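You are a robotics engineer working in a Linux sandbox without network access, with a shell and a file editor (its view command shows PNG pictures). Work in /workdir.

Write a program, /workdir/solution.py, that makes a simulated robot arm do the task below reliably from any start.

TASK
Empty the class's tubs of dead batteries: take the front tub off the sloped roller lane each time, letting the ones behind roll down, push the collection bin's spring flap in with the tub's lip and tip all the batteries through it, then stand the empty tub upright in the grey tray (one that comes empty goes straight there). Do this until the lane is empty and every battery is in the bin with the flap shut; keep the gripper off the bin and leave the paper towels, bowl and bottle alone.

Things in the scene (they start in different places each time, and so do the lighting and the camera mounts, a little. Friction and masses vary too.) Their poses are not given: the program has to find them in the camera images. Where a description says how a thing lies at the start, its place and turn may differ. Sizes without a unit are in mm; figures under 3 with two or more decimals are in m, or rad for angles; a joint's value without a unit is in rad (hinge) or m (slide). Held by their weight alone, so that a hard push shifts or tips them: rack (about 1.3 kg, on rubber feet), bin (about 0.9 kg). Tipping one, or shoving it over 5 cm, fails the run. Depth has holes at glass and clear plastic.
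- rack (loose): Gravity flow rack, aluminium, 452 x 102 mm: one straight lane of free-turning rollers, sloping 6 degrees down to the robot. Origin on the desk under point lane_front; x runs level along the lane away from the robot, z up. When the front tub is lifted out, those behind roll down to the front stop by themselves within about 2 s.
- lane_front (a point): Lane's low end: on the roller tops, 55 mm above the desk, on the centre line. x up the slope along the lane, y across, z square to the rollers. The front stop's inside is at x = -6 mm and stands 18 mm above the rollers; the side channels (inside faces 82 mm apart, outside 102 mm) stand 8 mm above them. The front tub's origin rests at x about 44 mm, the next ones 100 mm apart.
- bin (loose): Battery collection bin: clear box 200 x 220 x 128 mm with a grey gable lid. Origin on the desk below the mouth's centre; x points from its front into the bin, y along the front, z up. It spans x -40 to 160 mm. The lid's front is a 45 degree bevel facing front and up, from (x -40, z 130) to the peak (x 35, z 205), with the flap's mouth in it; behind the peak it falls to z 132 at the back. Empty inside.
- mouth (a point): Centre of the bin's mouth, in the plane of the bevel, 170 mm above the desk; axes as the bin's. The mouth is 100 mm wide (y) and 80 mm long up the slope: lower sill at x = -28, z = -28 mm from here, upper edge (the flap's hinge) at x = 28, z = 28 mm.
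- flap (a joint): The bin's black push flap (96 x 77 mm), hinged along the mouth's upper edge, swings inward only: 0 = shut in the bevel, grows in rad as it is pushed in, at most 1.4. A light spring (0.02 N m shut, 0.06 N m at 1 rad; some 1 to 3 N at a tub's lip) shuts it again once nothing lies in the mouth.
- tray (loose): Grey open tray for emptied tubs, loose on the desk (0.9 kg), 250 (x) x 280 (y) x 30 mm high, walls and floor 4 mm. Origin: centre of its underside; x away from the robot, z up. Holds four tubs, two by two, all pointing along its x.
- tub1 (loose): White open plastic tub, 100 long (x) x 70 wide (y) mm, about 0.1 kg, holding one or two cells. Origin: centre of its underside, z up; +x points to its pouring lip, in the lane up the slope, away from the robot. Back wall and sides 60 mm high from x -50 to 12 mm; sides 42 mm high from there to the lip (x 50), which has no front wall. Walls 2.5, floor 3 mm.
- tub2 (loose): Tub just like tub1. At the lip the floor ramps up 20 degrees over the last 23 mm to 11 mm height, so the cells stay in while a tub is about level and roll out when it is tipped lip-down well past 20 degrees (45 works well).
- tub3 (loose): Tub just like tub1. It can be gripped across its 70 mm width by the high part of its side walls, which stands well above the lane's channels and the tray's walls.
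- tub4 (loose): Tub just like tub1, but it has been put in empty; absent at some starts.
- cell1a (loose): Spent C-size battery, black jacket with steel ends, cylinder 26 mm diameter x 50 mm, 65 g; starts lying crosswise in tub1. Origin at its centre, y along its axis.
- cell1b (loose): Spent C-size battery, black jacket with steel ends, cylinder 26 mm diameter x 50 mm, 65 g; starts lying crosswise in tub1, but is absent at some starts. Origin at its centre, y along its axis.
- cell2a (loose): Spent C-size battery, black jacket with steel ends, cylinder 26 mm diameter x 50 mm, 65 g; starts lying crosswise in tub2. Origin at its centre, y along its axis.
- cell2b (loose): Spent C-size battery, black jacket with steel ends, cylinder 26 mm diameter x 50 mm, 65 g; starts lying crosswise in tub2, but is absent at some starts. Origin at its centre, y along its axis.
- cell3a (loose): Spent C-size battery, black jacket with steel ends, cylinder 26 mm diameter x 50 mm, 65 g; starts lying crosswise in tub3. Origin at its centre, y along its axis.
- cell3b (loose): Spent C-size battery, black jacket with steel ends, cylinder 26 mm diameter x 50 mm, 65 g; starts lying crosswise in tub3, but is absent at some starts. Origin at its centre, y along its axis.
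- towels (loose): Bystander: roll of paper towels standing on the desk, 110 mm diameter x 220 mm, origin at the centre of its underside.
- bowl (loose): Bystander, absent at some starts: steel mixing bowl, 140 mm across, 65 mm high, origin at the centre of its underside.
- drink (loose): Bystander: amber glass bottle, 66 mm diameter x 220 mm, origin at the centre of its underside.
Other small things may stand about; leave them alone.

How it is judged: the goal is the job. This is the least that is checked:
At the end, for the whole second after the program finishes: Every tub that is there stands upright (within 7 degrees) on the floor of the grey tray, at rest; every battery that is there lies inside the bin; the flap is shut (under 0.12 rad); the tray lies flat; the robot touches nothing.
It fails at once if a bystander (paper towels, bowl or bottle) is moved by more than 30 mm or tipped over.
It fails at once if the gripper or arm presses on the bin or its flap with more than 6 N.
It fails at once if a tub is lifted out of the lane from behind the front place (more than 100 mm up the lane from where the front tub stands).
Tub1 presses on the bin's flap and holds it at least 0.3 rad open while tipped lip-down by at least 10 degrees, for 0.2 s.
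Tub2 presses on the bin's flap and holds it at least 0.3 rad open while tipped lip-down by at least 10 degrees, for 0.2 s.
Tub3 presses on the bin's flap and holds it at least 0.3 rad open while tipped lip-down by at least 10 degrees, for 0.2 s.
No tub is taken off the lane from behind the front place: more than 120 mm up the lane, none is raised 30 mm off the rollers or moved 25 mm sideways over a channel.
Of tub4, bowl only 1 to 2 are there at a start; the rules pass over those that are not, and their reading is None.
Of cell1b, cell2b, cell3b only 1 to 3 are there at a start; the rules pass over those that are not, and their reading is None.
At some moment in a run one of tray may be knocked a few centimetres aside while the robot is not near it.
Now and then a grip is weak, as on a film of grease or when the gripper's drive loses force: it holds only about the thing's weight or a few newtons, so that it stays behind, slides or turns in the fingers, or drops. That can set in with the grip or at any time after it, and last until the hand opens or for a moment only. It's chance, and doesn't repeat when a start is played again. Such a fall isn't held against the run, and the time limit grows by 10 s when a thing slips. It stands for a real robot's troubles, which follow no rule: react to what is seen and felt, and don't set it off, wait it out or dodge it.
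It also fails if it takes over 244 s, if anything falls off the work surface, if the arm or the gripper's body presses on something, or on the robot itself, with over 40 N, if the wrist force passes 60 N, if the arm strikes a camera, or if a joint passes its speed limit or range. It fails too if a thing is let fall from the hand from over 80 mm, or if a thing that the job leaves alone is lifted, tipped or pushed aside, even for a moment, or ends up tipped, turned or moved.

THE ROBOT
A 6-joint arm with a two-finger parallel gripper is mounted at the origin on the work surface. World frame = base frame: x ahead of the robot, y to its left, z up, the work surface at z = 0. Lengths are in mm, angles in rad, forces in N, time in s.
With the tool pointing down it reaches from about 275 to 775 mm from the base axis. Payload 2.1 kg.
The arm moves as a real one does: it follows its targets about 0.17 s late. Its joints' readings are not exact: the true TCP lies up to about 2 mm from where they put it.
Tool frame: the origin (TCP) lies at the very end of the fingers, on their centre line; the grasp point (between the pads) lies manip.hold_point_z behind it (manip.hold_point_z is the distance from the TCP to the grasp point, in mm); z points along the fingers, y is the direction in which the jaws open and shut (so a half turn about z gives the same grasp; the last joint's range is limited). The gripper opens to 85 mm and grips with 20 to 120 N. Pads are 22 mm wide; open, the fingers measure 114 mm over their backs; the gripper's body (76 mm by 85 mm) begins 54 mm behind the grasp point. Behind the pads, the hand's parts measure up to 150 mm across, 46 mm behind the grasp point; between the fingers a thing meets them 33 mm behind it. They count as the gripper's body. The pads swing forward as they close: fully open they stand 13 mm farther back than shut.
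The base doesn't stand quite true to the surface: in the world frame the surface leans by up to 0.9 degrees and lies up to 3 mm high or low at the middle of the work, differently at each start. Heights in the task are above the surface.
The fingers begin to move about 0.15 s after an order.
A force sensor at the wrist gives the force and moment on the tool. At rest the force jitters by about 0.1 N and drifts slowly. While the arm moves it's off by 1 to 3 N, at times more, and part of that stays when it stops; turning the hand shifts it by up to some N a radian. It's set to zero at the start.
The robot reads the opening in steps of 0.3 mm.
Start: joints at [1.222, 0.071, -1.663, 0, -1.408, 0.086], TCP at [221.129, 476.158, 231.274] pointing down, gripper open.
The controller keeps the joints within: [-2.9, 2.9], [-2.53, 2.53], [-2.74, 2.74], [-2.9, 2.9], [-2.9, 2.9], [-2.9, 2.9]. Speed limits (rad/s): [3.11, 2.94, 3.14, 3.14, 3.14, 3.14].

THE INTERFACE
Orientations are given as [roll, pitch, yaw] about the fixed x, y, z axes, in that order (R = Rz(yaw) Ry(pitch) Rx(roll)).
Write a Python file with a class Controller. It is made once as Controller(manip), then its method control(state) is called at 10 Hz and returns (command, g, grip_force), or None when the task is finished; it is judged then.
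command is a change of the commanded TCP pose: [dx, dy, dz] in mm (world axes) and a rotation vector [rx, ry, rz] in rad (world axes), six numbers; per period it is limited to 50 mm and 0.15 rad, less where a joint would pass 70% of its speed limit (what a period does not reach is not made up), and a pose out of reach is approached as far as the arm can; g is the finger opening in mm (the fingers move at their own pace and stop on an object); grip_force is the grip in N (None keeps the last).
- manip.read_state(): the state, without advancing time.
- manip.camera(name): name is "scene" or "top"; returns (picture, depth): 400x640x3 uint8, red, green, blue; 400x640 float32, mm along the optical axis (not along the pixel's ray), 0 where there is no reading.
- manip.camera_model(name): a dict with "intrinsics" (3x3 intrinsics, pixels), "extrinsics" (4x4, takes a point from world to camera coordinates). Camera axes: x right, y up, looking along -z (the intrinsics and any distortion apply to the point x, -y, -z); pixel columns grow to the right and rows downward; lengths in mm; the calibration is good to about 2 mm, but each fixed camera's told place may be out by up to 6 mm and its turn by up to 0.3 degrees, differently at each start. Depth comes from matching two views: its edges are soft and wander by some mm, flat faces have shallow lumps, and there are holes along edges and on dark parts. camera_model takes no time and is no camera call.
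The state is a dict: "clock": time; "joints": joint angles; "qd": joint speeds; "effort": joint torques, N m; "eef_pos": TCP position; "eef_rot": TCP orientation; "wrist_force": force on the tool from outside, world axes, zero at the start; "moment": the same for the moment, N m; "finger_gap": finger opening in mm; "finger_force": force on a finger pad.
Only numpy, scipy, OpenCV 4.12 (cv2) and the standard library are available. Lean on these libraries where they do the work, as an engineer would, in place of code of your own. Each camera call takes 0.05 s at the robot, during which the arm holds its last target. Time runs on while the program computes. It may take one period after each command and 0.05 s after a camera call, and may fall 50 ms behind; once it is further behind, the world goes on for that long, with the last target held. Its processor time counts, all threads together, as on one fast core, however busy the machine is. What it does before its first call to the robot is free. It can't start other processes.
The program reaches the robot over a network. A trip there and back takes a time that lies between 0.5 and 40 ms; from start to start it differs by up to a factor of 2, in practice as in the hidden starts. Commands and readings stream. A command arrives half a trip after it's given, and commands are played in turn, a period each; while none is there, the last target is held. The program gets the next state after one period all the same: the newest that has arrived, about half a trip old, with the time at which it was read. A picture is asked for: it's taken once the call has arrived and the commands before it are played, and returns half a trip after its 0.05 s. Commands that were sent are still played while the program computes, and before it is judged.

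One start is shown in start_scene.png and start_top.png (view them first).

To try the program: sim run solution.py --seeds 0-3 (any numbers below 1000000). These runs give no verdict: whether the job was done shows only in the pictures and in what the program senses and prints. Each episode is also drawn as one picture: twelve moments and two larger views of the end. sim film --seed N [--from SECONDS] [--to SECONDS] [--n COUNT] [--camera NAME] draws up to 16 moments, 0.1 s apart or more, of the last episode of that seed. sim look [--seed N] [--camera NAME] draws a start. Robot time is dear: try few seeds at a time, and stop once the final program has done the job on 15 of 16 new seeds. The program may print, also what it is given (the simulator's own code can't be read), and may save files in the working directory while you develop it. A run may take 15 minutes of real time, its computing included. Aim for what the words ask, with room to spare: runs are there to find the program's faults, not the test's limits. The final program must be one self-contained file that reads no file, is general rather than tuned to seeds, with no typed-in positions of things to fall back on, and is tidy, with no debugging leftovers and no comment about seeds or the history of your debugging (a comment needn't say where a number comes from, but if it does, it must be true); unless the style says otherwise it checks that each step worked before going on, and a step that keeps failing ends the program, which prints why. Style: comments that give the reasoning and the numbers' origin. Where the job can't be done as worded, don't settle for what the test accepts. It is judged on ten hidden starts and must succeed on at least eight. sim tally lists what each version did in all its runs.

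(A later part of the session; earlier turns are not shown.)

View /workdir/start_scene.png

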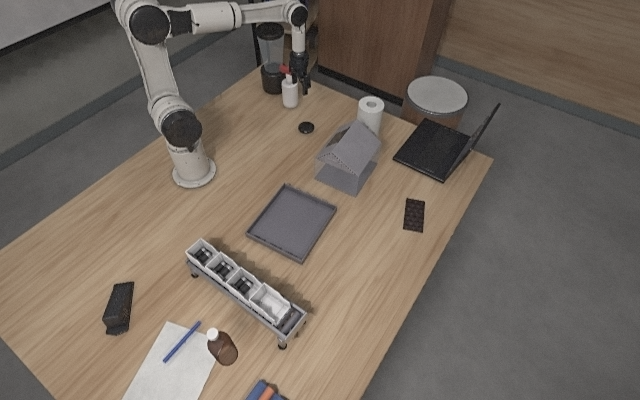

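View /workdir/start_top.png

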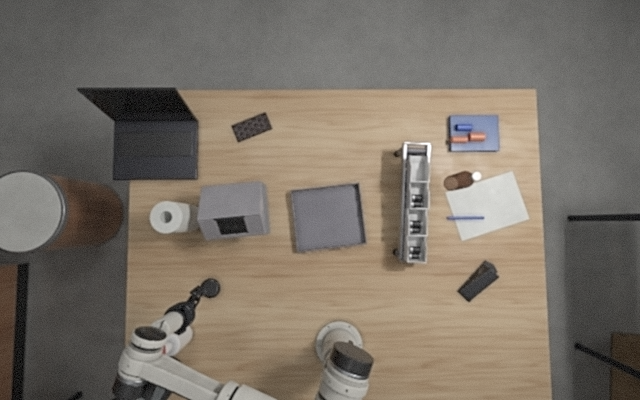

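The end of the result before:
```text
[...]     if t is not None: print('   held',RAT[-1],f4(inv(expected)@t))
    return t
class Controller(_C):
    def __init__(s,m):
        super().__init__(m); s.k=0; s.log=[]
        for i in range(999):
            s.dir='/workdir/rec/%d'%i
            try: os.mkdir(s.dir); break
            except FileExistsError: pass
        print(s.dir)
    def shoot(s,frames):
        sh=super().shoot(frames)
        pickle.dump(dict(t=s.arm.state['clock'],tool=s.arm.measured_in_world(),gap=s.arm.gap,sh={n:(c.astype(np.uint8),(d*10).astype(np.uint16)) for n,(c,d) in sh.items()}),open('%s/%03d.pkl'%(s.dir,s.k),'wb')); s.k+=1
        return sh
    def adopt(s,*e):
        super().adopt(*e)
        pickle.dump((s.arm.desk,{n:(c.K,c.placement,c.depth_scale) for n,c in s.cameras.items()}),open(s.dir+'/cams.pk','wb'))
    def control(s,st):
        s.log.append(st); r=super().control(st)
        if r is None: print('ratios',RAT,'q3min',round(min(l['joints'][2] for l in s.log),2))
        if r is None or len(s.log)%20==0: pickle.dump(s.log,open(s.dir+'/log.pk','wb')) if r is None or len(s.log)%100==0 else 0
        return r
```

```bash
cd /workdir && sim film --seed 112 --from 35.6 --to 40.5 --n 2 --camera scene; sim film --seed 112 --from 39.9 --to 41.0 --n 4 --camera scene; sim film --help; python3 -c "
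import cv2,glob
for f in sorted(glob.glob('pics/part_*_112.png')): print(f,cv2.imread(f).shape)"
```

```text
picture: /workdir/pics/part_5_112.png
picture: /workdir/pics/part_6_112.png
usage: sim film [-h] [--seed SEED] [--from START] [--to STOP] [--n N]
                [--camera CAMERA]

options:
  -h, --help       show this help message and exit
  --seed SEED
  --from START
  --to STOP
  --n N
  --camera CAMERA
pics/part_3_112.png (900, 1200, 3)
pics/part_4_112.png (900, 1200, 3)
pics/part_5_112.png (450, 1200, 3)
pics/part_6_112.png (900, 1200, 3)
```

```bash
cd /workdir && python3 -c "
import cv2,numpy as np
a=cv2.imread('pics/part_5_112.png');b=cv2.imread('pics/part_6_112.png')
fr=[a[:,:600],a[:,600:],b[:450,:600],b[:450,600:],b[450:,:600],b[450:,600:]]
c=[cv2.resize(f[130:260,180:320],None,fx=3.6,fy=3.6,interpolation=cv2.INTER_CUBIC) for f in fr]
im=np.vstack([np.hstack(c[:3]),np.hstack(c[3:])])
cv2.imwrite('z.png',np.clip(im*1.5,0,255).astype(np.uint8))"
```

View /workdir/z.png

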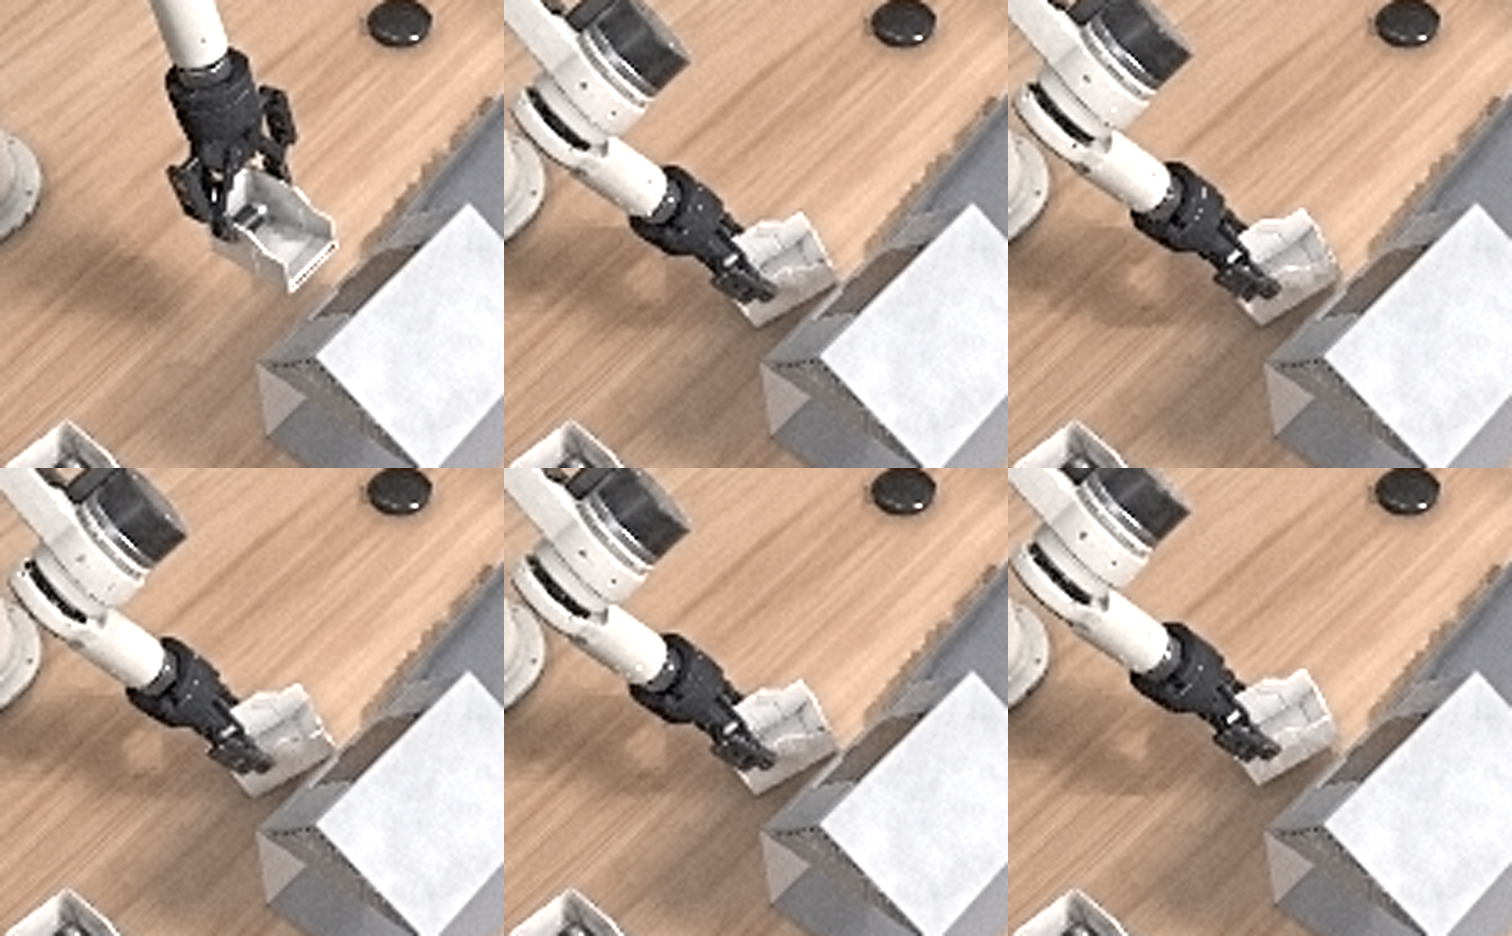

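```bash
cd /workdir && sim film --seed 112 --from 28.2 --to 31.2 --n 4 --camera scene; sim film --seed 112 --from 32 --to 35.6 --n 4 --camera scene;sim film --seed 112 --from 28.6 --to 35.6 --n 2 --camera top; python3 -c "
import cv2,numpy as np
fr=[]
for k in (7,8):
  b=cv2.imread(f'pics/part_{k}_112.png');fr+=[b[:450,:600],b[:450,600:],b[450:,:600],b[450:,600:]]
c=[cv2.resize(f[140:250,205:315],None,fx=3.6,fy=3.6,interpolation=cv2.INTER_CUBIC) for f in fr]
a=cv2.imread('pics/part_9_112.png')
t=[cv2.resize(f[220:330,250:360],None,fx=3.6,fy=3.6,interpolation=cv2.INTER_CUBIC) for f in (a[:,:600],a[:,600:])]
im=np.vstack([np.hstack(c[:4]),np.hstack(c[4:]),np.hstack(t+[t[0]*0]*2)])
cv2.imwrite('z.png',np.clip(im*1.4,0,255).astype(np.uint8))"
```

View /workdir/z.png

```text
picture: /workdir/pics/part_7_112.png
picture: /workdir/pics/part_8_112.png
picture: /workdir/pics/part_9_112.png
```

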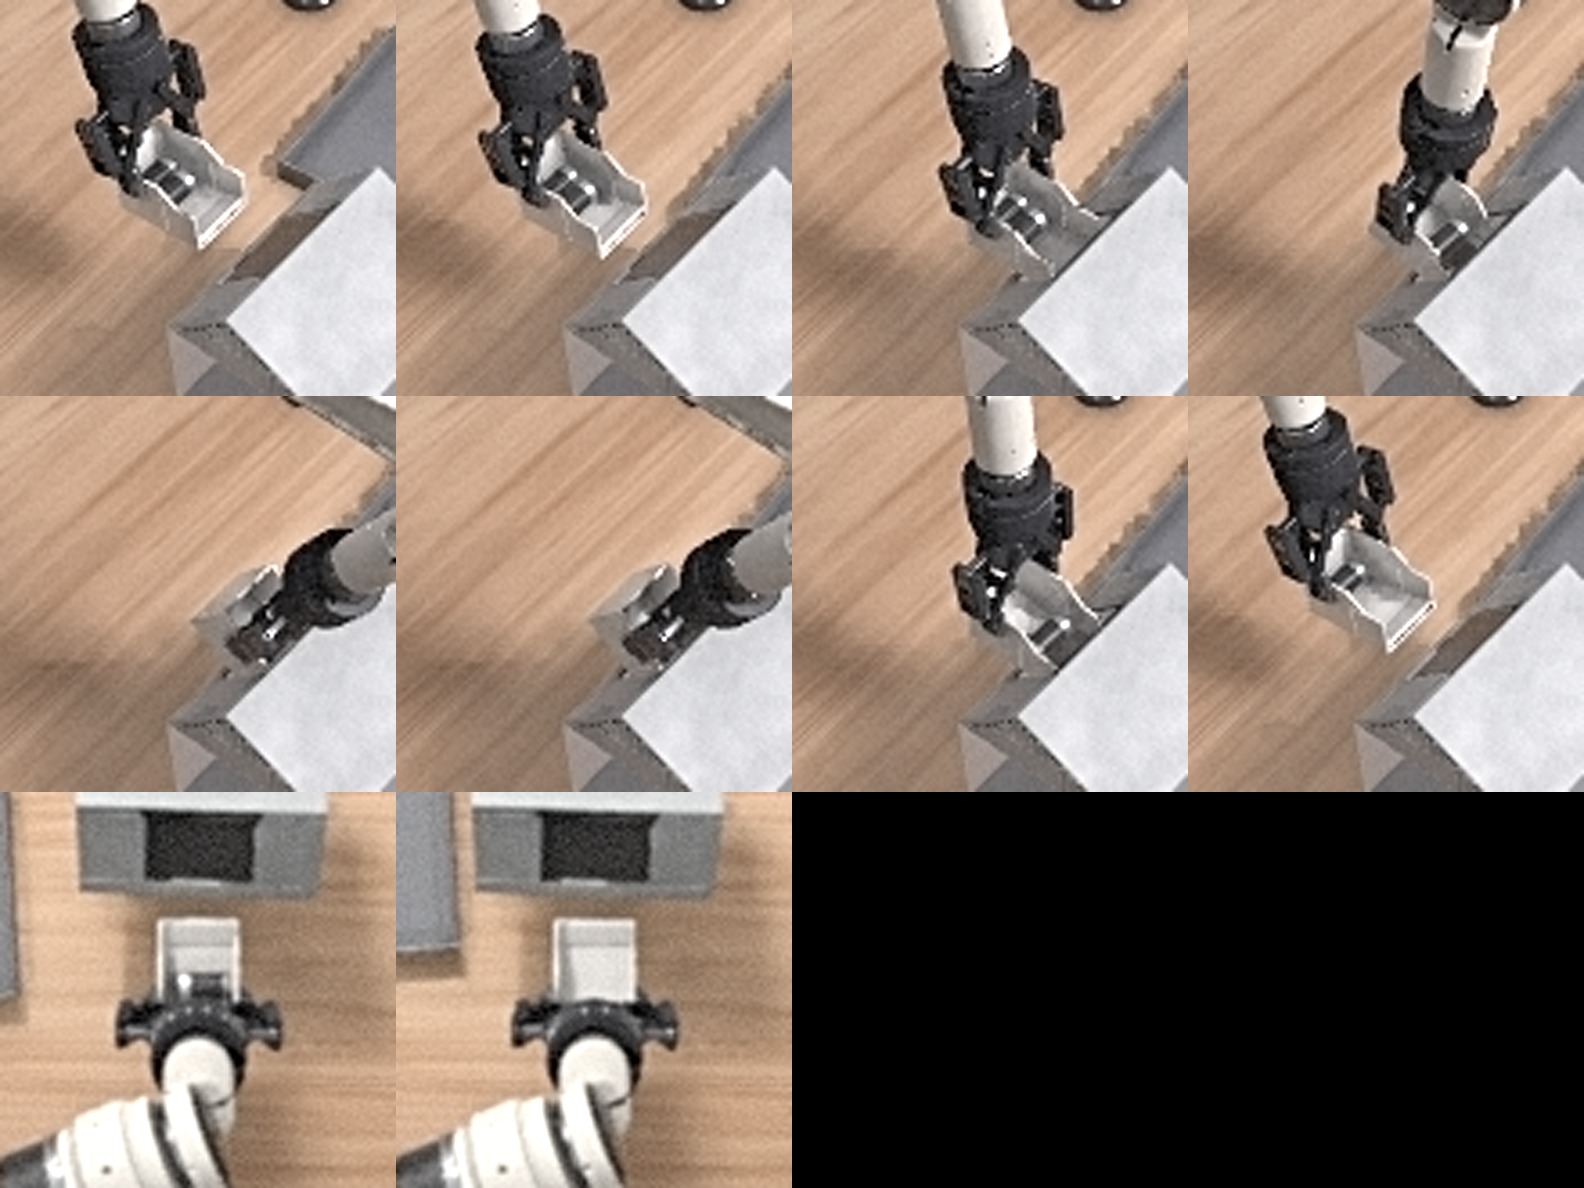

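```bash
cd /workdir && sim film --seed 112 --from 31.0 --to 34.6 --n 16 --camera scene >/dev/null; cp pics/part_10_112.png keep112.png; cat > d112.py <<'E'
E
(cat dev.py; cat <<'E'
_C3=Controller
class Controller(_C3):
    def control(s,st):
        r=super().control(st)
        if st['clock']>38: pickle.dump(s.log,open(s.dir+'/log.pk','wb')); return None
        return r
E
) > d112.py; sim run d112.py --seeds 112; cat r.py; sed -n 545,670p part_see.py
```

```text
seed 112: ran (39.39 s, 1.84 s of it while the program computed)
  peaks (forces smoothed over 0.04 s; joint_speed as a share of its limit): {'wrist_N': 25.32, 'joint_speed': 0.5}
  printed:
    /workdir/rec/23
       survey 4 lane tray [490, 395, 0, 4] [] [] 
      18.9 s  taking a tub from the lane; cells in it: 2
seed 112 drawn, picture: /workdir/pics/film_52_112.png
1 run
import solution as S,pickle,glob,numpy as np,cv2
from dbg import *
np.set_printoptions(precision=1,suppress=True,linewidth=200)
def rec(r,k):
    desk,c=pickle.load(open(f'rec/{r}/cams.pk','rb'));d=pickle.load(open(f'rec/{r}/{k:03d}.pkl','rb'))
    V={n:S.View(S.Camera(*c[n]),a.astype(np.float32),b/10) for n,(a,b) in d['sh'].items()}
    return V,S.inv(desk)@d['tool'],d
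def count(r): return len(glob.glob(f'rec/{r}/*.pkl'))
def grid(ims,w,f='pics/a.png'):
    ims=list(ims)
    while len(ims)%w: ims.append(ims[0]*0)
    cv2.imwrite(f,np.vstack([np.hstack(ims[i:i+w]) for i in range(0,len(ims),w)]))
S.GRIP=S.grip_at(-20,46,8*S.DEG)
    # In the height map the rack's middle lies about 210 mm up from the lane's origin.
    rough = centre @ pose(x=-210, z=LANE_HEIGHT, pitch=-LANE_SLOPE) @ pose(x=FRONT_PLACE)
    # Tubs 1 to 3 are always there, and their row gives the lane's direction well.
    return fit([(view, FIRST_THREE_RIMS) for view in views.values()], rough,
               x=(21, 3), y=(12, 3), yaw=(3 * DEG, 0.75 * DEG))[0]


def find_tray(views, near=None):
    """The tray's pose: anywhere while it is empty, or within a knock of `near`."""
    height = views["top"].heights
    grey = signed(~views["top"].wood, height < 80)
    floor = block((-TRAY_HALF[0], TRAY_HALF[0]), (-TRAY_HALF[1], TRAY_HALF[1]), 16)

    def rim(x, y):
        off_rim = np.abs(np.maximum(np.abs(x) - 123, np.abs(y) - 138))
        return np.where(off_rim < 5, 1, np.where((off_rim > 12) & (off_rim < 24), -1, 0))

    if near is None:
        # Its rim, which blur lowers to some 12 mm, tells it from other flat grey things.
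        relief = np.where(height < 40, np.clip((height - 8) / 5, -1, 1), 0)
        rough, score = match_plan([(grey, floor), (relief, rim)], 220, FACING_ROBOT)
        if score < 0.5:           # a real tray gives about 0.75
            raise GiveUp("the tray is not to be seen")
    else:
        grey *= footprint(near, (-240, 240), (-255, 255))
        rough, _ = match_plan([(grey, floor)], 220, yaw_of(near) + np.arange(-15, 16, 3) * DEG)
    return fit([(view, tray_outline(view, rough)) for view in views.values()], rough,
               x=(18, 3), y=(18, 3), yaw=(4.5 * DEG, 1.5 * DEG))[0]


def refit_tub(views, near, reach=9, turn=6):
    """Pose of a standing tub within `reach` mm and `turn` degrees of `near`, from its rim."""
    return fit([(view, TUB_RIM) for view in views.values()], near,
               x=(reach, 3), y=(reach, 3), yaw=(turn * DEG, 2 * DEG))[0]


def stands_at(views, place):
    """Whether a tub stands at a place: its walls raise a fifth or more of it over 20 mm."""
    cells = footprint(place, (-50, 45), (-38, 38))
    above = apply(inv(place), np.c_[MAP_XY[cells], views["top"].heights[cells]])[:, 2]
    return np.mean(above > 20) > 0.08


TUB_SHAPE_SCORE = 0.07        # a standing tub scores 0.14 or more, an empty place below 0


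def looks_right(views, tub):
    """Whether a tub is seen standing as this pose says, with nothing lying on top of it."""
    floor = views["top"].surface_at(tub, box_points(range(-30, 36, 5), (-8, 0, 8), (35,)))[:, 2]
    shapes = [(view, TubShape(view, apply(tub, TUB_CENTRE))) for view in views.values()]
    return np.mean(floor > 42) < 0.15 and rate(shapes, tub[None])[0] > TUB_SHAPE_SCORE


def count_cells(views, tub):
    """Number of cells in a standing tub, from the area that stands above its floor.

    Walls blur into the depth beside them, so near a wall only what is also dark counts.
    """
    top = views["top"]
    points = box_points(range(-42, 43, 4), range(-24, 25, 4), (22,))
    raised = top.surface_at(tub, points)[:, 2] > 16      # the floor reads up to 8, a cell over 20
    shade = sample(top.colour, top.camera.project(apply(tub, points))[0]).mean(1)
    mid_tub = (np.abs(points[:, 0]) < 36) & (np.abs(points[:, 1]) <= 12)
    area = 16 * np.sum(raised & (mid_tub | (shade < 0.6 * np.percentile(shade, 92))))
    # Measured: none gives up to 340 mm2, one 600 to 1150, two from 1550.
    return int(np.digitize(area, (420, 1350)))


def fit_freely(sights, tub):
    """Fit all six axes, three at a time, and keep the tub above the desk."""
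    for axes in ("x y yaw", "z pitch roll", "x z pitch", "y roll yaw", "x y z"):
        spans = {axis: (10, 5) if len(axis) == 1 else (14 * DEG, 7 * DEG) for axis in axes.split()}
        tub, score = fit(sights, tub, TUB_CENTRE, **spans)
    return resting(tub, max(0, apply(tub, TUB_CORNERS)[:, 2].min())), score


def find_fallen_tub(sights, middle, top):
    """Pose and score of a tub that may lie any way up near `middle`, reaching up to `top`."""
    lying = [pose(pitch=pitch * DEG) for pitch in (0, -35, 35, -90, 180)]
    lying += [pose(roll=roll * DEG) for roll in (-90, 90)]
    dx, dy, yaw = box_points(range(-24, 25, 12), range(-24, 25, 12), np.arange(0, 360, 15) * DEG).T
    guesses = []
    for attitude in lying:
        tub = resting(attitude @ inv(pose(*TUB_CENTRE)))
        on_something = max(0.0, top - apply(tub, TUB_CORNERS)[:, 2].max())
        poses = pose(middle[0] + dx, middle[1] + dy, on_something, yaw) @ tub
        scores = rate(sights, poses)
        # A tub looks much the same end for end, so the best guess of each half turn is kept.
        facing = np.cos(yaw - yaw[scores.argmax()]) > 0
        guesses += [(scores[half].max(), poses[half][scores[half].argmax()]) for half in (facing, ~facing)]
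    results = []
    for _, tub in sorted(guesses, key=lambda guess: -guess[0])[:5]:
        results.append(fit_freely(sights, tub))
    return max(results, key=lambda result: result[1])


def find_front_tub(views, lane):
    """Pose of the front tub: on the rollers or, after a slip, with its back up on the stop."""
    flat = refit_tub(views, lane)
    sights = [(view, model) for view in views.values()
              for model in (TUB_RIM, TubShape(view, apply(lane, TUB_CENTRE)))]
    # The stop is 18 mm high, which dips a tub resting on it by about 11 degrees.
    perched, score = fit(sights, lane @ pose(x=-10, z=10, pitch=11 * DEG),
                         x=(12, 4), y=(6, 3), z=(3, 3), pitch=(3 * DEG, 3 * DEG))
    return perched if score > 1.1 * fit(sights, flat, x=(3, 3), z=(3, 3))[1] else flat


def find_held_tub(views, expected, over_lane):
    """Where a held tub has slipped to, or None if it sits as expected.

    This finds slides from about 15 mm and turns from about 20 degrees.
    """
    sights = [(view, TubShape(view, apply(expected, TUB_CENTRE))) for view in views.values()]
    # It can turn about the pads and slide down. Over the lane its outline is lost against
    # the rack but its rim is clear, and a lengthwise search would latch on to the next tub.
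    sights += [(view, TUB_RIM if over_lane else tub_outline(view, expected)) for view in views.values()]
    spans = {"z": (14, 4)} | ({"pitch": (18 * DEG, 6 * DEG)} if over_lane else
                              {"pitch": (42 * DEG, 6 * DEG), "x": (8, 4)})
    # Unslipped, it is still seen up to 3 mm off, which is what the calibration leaves.
    seated, seated_score = fit(sights, expected, x=(3, 3), y=(3, 3), z=(3, 3))
    aside = (inv(expected) @ seated)[1, 3]
    tub, score = fit(sights, expected @ pose(y=aside, z=-12), (-20, 0, 56), **spans)
    # A seated tub keeps 0.9 of the free fit's score by its outline, and 0.8 by its rim.
    return tub @ pose(y=-aside) if seated_score < (0.7 if over_lane else 0.85) * score else None
```

```bash
cd /workdir && cat > u1.py <<'E'
from r import *
import sys
r=23
n=count(r);print(n)
ims=[]
for k in range(4,n):
    V,tool,d=rec(r,k)
    e=tool@S.inv(S.GRIP)
    A=[(v,S.TubShape(v,S.apply(e,S.TUB_CENTRE))) for v in V.values()];B=[(v,S.tub_outline(v,e)) for v in V.values()]
    s=A+B
    seated,ss=S.fit(s,e,x=(3,3),y=(3,3),z=(3,3))
    aside=(S.inv(e)@seated)[1,3]
    tub,sc=S.fit(s,e@S.pose(y=aside,z=-12),(-20,0,56),z=(14,4),pitch=(42*S.DEG,6*S.DEG),x=(8,4))
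    L=S.inv(e)@tub
    print(k,round(d['t'],1),round(ss,3),round(sc,3),L[:3,3],np.degrees(np.arcsin(-L[2,0])),[round(float(S.rate([x],seated[None])[0]),3) for x in s],[round(float(S.rate([x],tub[None])[0]),3) for x in s])
    for nme,v in V.items():
        c=v.camera.project(S.apply(e,np.array([S.TUB_CENTRE])))[0][0].astype(int)
        im=v.colour[c[1]-45:c[1]+45,c[0]-45:c[0]+45,::-1]
        dep=np.clip((v.depth[c[1]-45:c[1]+45,c[0]-45:c[0]+45]-v.camera.project(S.apply(e,np.array([S.TUB_CENTRE])))[1][0])*1.2+100,0,255).astype(np.uint8)
        ims+=[cv2.resize(np.clip(im,0,255).astype(np.uint8),None,fx=4,fy=4),cv2.resize(cv2.applyColorMap(dep,cv2.COLORMAP_JET),None,fx=4,fy=4)]
grid(ims,4)
E
python3 u1.py; sed -n 215,470p part_see.py
```

View /workdir/pics/a.png

```text
7
4 25.7 0.306 0.323 [13.  -0.8  3.6] -5.24999999999999 [0.177, 0.206, 0.411, 0.43] [0.189, 0.228, 0.387, 0.489]
5 28.8 0.289 0.31 [-0.2 -0.8  0.4] 5.250000000000016 [0.154, 0.246, 0.463, 0.294] [0.143, 0.256, 0.476, 0.363]
6 35.8 0.314 0.32 [-0.7 -0.7  0.7] -4.499999999999988 [0.164, 0.228, 0.521, 0.342] [0.159, 0.232, 0.526, 0.363]
    def wood(self):
        """Map of where the colour is more than half as orange as the desk's."""
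        pixels = self.camera.project(np.dstack([MAP_XY, np.nan_to_num(self.heights)]))[0]
        orange = sample(self.log_red - self.log_blue, pixels)
        return orange > np.median(orange[np.abs(self.heights) < 3]) / 2

    @cached_property
    def raised(self):
        """Map of what stands on the desk. The median removes the depth's speckle."""
        return cv2.medianBlur(np.nan_to_num(self.heights), 5) > 7

    def surface_at(self, frame, points):
        """The surface seen in the direction of points given in `frame`, in that frame."""
        pixels = np.rint(self.camera.project(apply(frame, points))[0]).astype(int)
        pixels = np.clip(pixels, 0, np.array(self.depth.shape[::-1]) - 1)
        rows, columns = pixels[:, 1], pixels[:, 0]
        seen = (self.depth[rows, columns] > 0) & ~self.near_arm[rows, columns]
        return np.where(seen[:, None], apply(inv(frame), self.cloud[rows, columns]), np.nan)

    def hides(self, points, margin=45.0):
        """Whether something stands well in front of each point."""
        pixels, depth = self.camera.project(points)
        seen = sample(cv2.dilate(self.depth, np.ones((2, 2), np.uint8)), np.rint(pixels))
        return seen < depth - margin


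def desk_points(view):
    """Four points spanning the work area on the plane that the view sees as the desk."""
    points = view.cloud[::2, ::2].reshape(-1, 3)
    points = points[(np.abs(points - (500, 0, 0)) < (350, 550, 25)).all(1)]
    design = np.c_[points[:, :2], np.ones(len(points))]
    on_desk = np.ones(len(points), bool)
    for band in (12, 8, 6, 5, 5):     # narrows to the depth's own scatter
        plane = np.linalg.lstsq(design[on_desk], points[on_desk, 2], rcond=None)[0]
        on_desk = np.abs(design @ plane - points[:, 2]) < band
    corners = box_points((250, 750), (-400, 400), (1,))
    return np.c_[corners[:, :2], corners @ plane]


def find_fingertip(view, tool, backdrop):
    """Pixel of the TCP, from the outline of the shut fingers against the wood, or None.

    backdrop: an earlier view from the same camera, with the fingers elsewhere.
    """
    zoom, half, reach = 4, 24, 6      # the told cameras are out by up to 13 mm, or 4 pixels
    centre = view.camera.project(tool[None, :3, 3])[0][0]

    def draw(*parts):
        """Silhouette of convex parts: (half thickness, [(half width, z), ...]) each."""
        image = np.zeros((2 * half * zoom + 1,) * 2, np.float32)
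        for x, profile in parts:
            corners = np.vstack([box_points((-x, x), (-y, y), (z,)) for y, z in profile])
            pixels = (view.camera.project(apply(tool, corners))[0] - centre + half) * zoom
            cv2.fillConvexPoly(image, cv2.convexHull(np.rint(pixels * 16).astype(np.int32)), 1.0, shift=4)
        return image

    # Pads and links as measured in pictures of the gripper. Only the last 55 mm are compared.
    hand = draw((11, [(5, 0), (12, -10), (12, -60)]), (13, [(25, -46), (62, -85), (40, -110)]))
    template = -cv2.GaussianBlur(hand, (0, 0), 1.2 * zoom)
    steps = np.arange(-(half + reach) * zoom, (half + reach) * zoom + 1) / zoom
    pixels = centre + np.dstack(np.meshgrid(steps, steps))
    patch = sample(view.colour, pixels)
    # Leave out what lies before other things than wood, with room for the shift.
    orange = sample(backdrop.log_red - backdrop.log_blue, pixels)
    cluttered = grown(orange < np.percentile(orange, 75) / 2, 4 * zoom)
    inner = slice(reach * zoom, -reach * zoom)
    window = draw((11, [(20, 12), (45, -55)])) * ~cluttered[inner, inner]
    if not window[half * zoom, half * zoom]:
        return None
    # Red less blue is the same for the black fingers and for the glints on them.
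    match = cv2.matchTemplate(patch[..., 0] - patch[..., 2], template, cv2.TM_CCOEFF_NORMED, mask=window)
    _, quality, _, place = cv2.minMaxLoc(np.nan_to_num(match, posinf=0, neginf=0))
    return centre + np.array(place) / zoom - reach if quality > 0.85 else None


def calibrate(told, planes, sightings=(), touches=()):
    """The desk's frame in the world, and the cameras corrected to agree with the arm.

    planes: per camera, points on the desk as it sees it. sightings: (camera, TCP, pixel).
    touches: TCP positions at which the fingers met the desk. Every residual is divided by
    its expected size; those of the cameras are half the limits that the task states.
    """
    def unpack(x):
        cameras = {}
        for name, p in zip(CAMERAS, x[3:].reshape(2, 7)):
            change = pose(*3.0 * p[:3], *0.15 * DEG * p[3:6])
            cameras[name] = Camera(told[name].K, told[name].placement @ change, 1 + 0.002 * p[6])
        return pose(z=x[0], pitch=x[1] * DEG, roll=x[2] * DEG), cameras

    def residuals(x):
        desk, cameras = unpack(x)
        out = [x[3:]]
        for name, camera in cameras.items():
            local = apply(told[name].from_parent, planes[name]) * camera.depth_scale
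            out.append(apply(inv(desk) @ camera.placement, local)[:, 2] / 0.7)
        out += [(cameras[name].project([tcp])[0][0] - pixel) / 0.35 for name, tcp, pixel in sightings]
        out += [apply(inv(desk), [tcp])[:, 2] / 0.4 for tcp in touches]
        return np.concatenate(out)

    return unpack(least_squares(residuals, np.zeros(17), loss="soft_l1", f_scale=2.0).x)


# -------------------------------------------------------------------- models

def bright_line(view, pixels, across):
    """A line brighter than both its sides. Blue sets the white tubs off best from wood."""
    sides = sample(view.log_blue, pixels + 1.5 * across) + sample(view.log_blue, pixels - 1.5 * across)
    return (sample(view.log_blue, pixels) - sides / 2) / 0.35


def rise(image, pixels, across):
    return sample(image, pixels + across) - sample(image, pixels - across)


# Each contrast is divided by what a good edge of its kind gives, to come out near 1.
def black_inside(view, pixels, across):
    return rise(view.log_blue, pixels, across) / 1.2


def wood_outside(view, pixels, across):
    return rise(view.warmth, pixels, across) / 70


def any_step(view, pixels, across):
    return np.abs(rise(view.log_red, pixels, across)) / 0.4


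class Wire:
    """Edges of a thing, as points 6 mm apart, and the kind of contrast across them.

    Closed paths run anticlockwise as the camera sees them, so `across` points outwards.
    """

    def __init__(self, measure, *paths):
        self.measure = measure
        points, tangents = [], []
        for path in paths:
            for a, b in itertools.pairwise(np.array(path, float)):
                length = np.linalg.norm(b - a)
                count = max(1, round(length / 6))
                points += [a + (b - a) * (i + 0.5) / count for i in range(count)]
                tangents += [(b - a) / length] * count
        self.points, self.tangents = np.array(points), np.array(tangents)

    def score(self, view, poses):
        """Mean contrast for every pose, from -1 to 1; hidden points count as 0."""
        points = apply(poses, self.points)
        pixels = view.camera.project(points)[0]
        along = view.camera.project(apply(poses, self.points + self.tangents))[0] - pixels
        across = along[..., ::-1] * (-1, 1) / (np.linalg.norm(along, axis=-1, keepdims=True) + 1e-6)
        # Saturating keeps a single glint from outvoting the rest of the outline.
        return np.where(view.hides(points), 0.0, np.tanh(self.measure(view, pixels, across))).mean(1)


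def tub_rim(x=0.0):
    """Paths along the middle of the tops of a tub's 2.5 mm walls."""
    return ([(x + 12, 33.75, 60), (x - 48.75, 33.75, 60), (x - 48.75, -33.75, 60), (x + 12, -33.75, 60)],
            [(x + 14, 33.75, 42), (x + 50, 33.75, 42)],
            [(x + 14, -33.75, 42), (x + 50, -33.75, 42)])


TUB_RIM = Wire(bright_line, *tub_rim())
FIRST_THREE_RIMS = Wire(bright_line, *(path for i in range(3) for path in tub_rim(i * TUB_LENGTH)))
MOUTH_EDGE = Wire(black_inside, [(-28, -50, 142), (28, -50, 198), (28, 50, 198), (-28, 50, 142),
                                 (-28, -50, 142)])
LID_EDGE = Wire(wood_outside, [(-40, -110, 130), (35, -110, 205), (160, -110, 132), (160, 110, 132),
                               (35, 110, 205), (-40, 110, 130), (-40, -110, 130)])


def tub_outline(view, tub):
    pixels = view.camera.project(apply(tub, TUB_CORNERS))[0]
    hull = cv2.convexHull(pixels.astype(np.float32), returnPoints=False).ravel()
    return Wire(any_step, TUB_CORNERS[np.r_[hull, hull[0]]])


def tray_outline(view, tray):
    """The tray's silhouette: a wall's foot where the camera sees its outside, else its top."""
    corners = np.array([(-1, -1), (1, -1), (1, 1), (-1, 1), (-1, -1)]) * TRAY_HALF
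    eye = apply(inv(tray), view.camera.position)[:2]
    paths = []
    for a, b in itertools.pairwise(corners):
        middle = (a + b) / 2
        z = 0.0 if (eye - middle) @ middle > 0 else TRAY_HEIGHT
        paths.append([(*a, z), (*b, z)])
    return Wire(wood_outside, *paths)


class TubShape:
    """A tub's floor and walls, compared with the depth of the pixels around `centre`.

    Coarser than the rim, but it works in the gripper's shadow and however the tub lies.
    """

    # Normal and offset of the floor, the ramp (z = 3 at x = 27, 11 at 50), back and sides.
    PLANES = [(np.float32(normal), offset) for normal, offset in (
        ((0, 0, 1), 2.0), ((-0.348, 0, 1), -6.4), ((1, 0, 0), -48.75),
        ((0, 1, 0), 33.75), ((0, 1, 0), -33.75))]

    def __init__(self, view, centre, radius=85.0, ignore=False):
        pixel, distance = view.camera.project([centre])
        rows, columns = np.indices(view.depth.shape)
        near = np.hypot(columns - pixel[0, 0], rows - pixel[0, 1]) < radius * view.camera.K[0, 0] / distance
        use = near & (view.depth > 0) & ((rows + columns) % 2 == 0)    # depth is blurred anyway
        self.depth = view.depth[use]
        eye = view.camera.position
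        self.rays = ((view.cloud[use] - eye) / self.depth[:, None]).astype(np.float32)
        # Pixels that the desk or another known thing explains are no evidence for a tub.
        on_desk = self.agreement(-eye[2] / self.rays[:, 2])
        self.weight = ((1 - on_desk) * ~np.broadcast_to(ignore, use.shape)[use]).astype(np.float32)

    def agreement(self, depth):
        return np.exp(-((self.depth - depth) / 10) ** 2)    # blur rounds the corners by some 10 mm

    def score(self, view, poses):
        """Share of the pixels that the tub explains, less those that see through it."""
        back = inv(poses).astype(np.float32)
        eye = apply(back, [view.camera.position])[:, 0].T[..., None].astype(np.float32)
        rays = np.swapaxes(back[:, :3, :3] @ self.rays.T, 0, 1)
        missed = 1e4
        depth = np.full(rays.shape[1:], missed, np.float32)
        for normal, offset in self.PLANES:
            reach = (offset - np.tensordot(normal, eye, 1)) / (np.tensordot(normal, rays, 1) + 1e-9)
            x, y, z = eye + reach * rays
            hit = (np.abs(x) < 50) & (np.abs(y) < 35) & (z > 0) & ((z < 42) | (z < 60) & (x < 12))
            depth = np.where(hit & (reach < depth), reach, depth)
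        # Where cells may lie, any depth between their tops and the floor will nearly do.
        x, y, z = eye + self.depth * rays
        on_cell = (x > -48) & (x < 10) & (np.abs(y) < 30) & (z > 3) & (z < 34)
        explained = np.maximum(self.agreement(depth), 0.8 * on_cell) * self.weight
        seen_through = np.clip((self.depth - depth - 15) / 20, 0, 1)
        return np.where(depth < missed, explained - seen_through, 0).sum(1) / max(len(self.depth), 1)


def rate(sights, poses):
    """Scores of a stack of poses. sights: (view, model) pairs."""
    return np.mean([model.score(view, poses) for view, model in sights], axis=0)


def fit(sights, start, pivot=(0, 0, 0), **spans):
    """Best pose near `start`, and its score.

    spans: axis=(half range, step), in the thing's own frame and about `pivot`. The whole
    grid is searched first, since edges have many local optima; finer grids then close in.
    """
    halves, steps = np.array(list(spans.values()), float).T
    ticks = [np.arange(-half, half + step / 2, step) for half, step in zip(halves, steps)]
    for _ in range(4):
        grid = np.array(list(itertools.product(*ticks)))
        poses = start @ pose(*pivot) @ pose(**dict(zip(spans, grid.T))) @ inv(pose(*pivot))
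        scores = rate(sights, poses)
        best = scores.argmax()
        steps = steps / 2
        ticks = np.clip(grid[best] + np.outer(np.arange(-2, 3), steps), -halves, halves).T
    return poses[best], scores[best]
```

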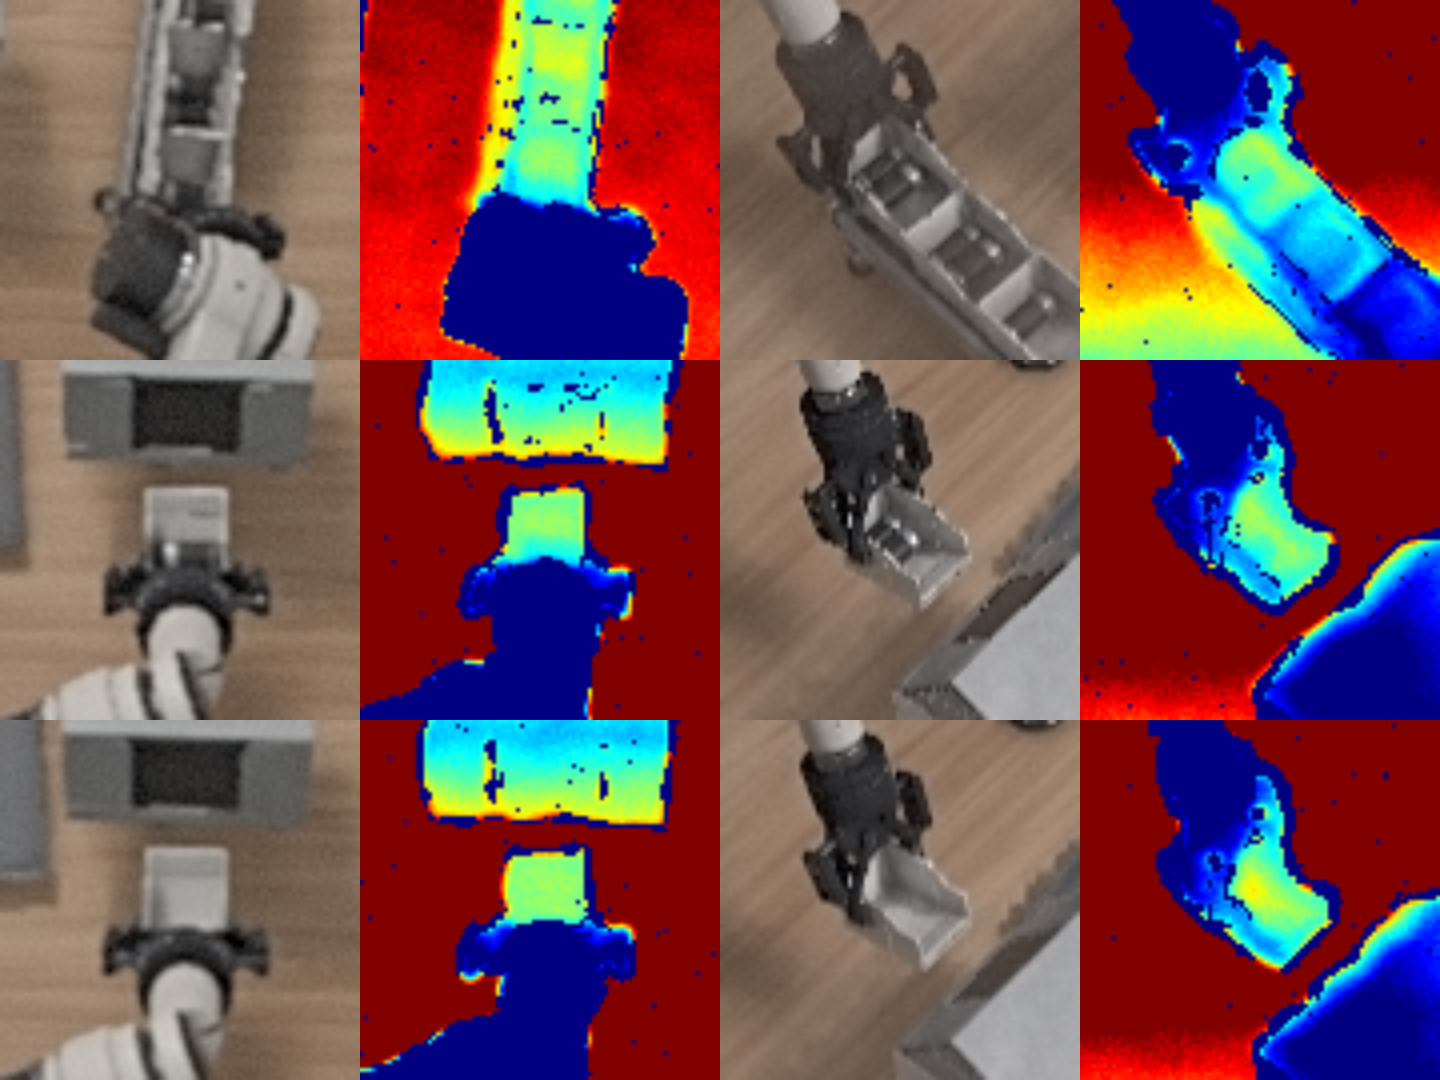

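```bash
cd /workdir && sim film --seed 112 --from 32.2 --to 35.8 --n 4 --camera scene; ls -t pics/part_*_112.png | head -1 > last; python3 -c "
import cv2,numpy as np
def four(f):
  b=cv2.imread(f);return [cv2.resize(x[140:250,205:315],None,fx=3.6,fy=3.6,interpolation=cv2.INTER_CUBIC) for x in (b[:450,:600],b[:450,600:],b[450:,:600],b[450:,600:])]
o=four('pics/part_8_112.png');n=four(open('last').read().strip())
s=cv2.imread('pics/part_3_112.png')
sm=[cv2.resize(s[225+70:225+125,300*i+102:300*i+157],(396,396),interpolation=cv2.INTER_CUBIC) for i in range(4)]
im=np.vstack([np.hstack(o),np.hstack(n),np.hstack(sm)])
cv2.imwrite('z.png',np.clip(im*1.4,0,255).astype(np.uint8))"
```

View /workdir/z.png

```text
picture: /workdir/pics/part_11_112.png
```

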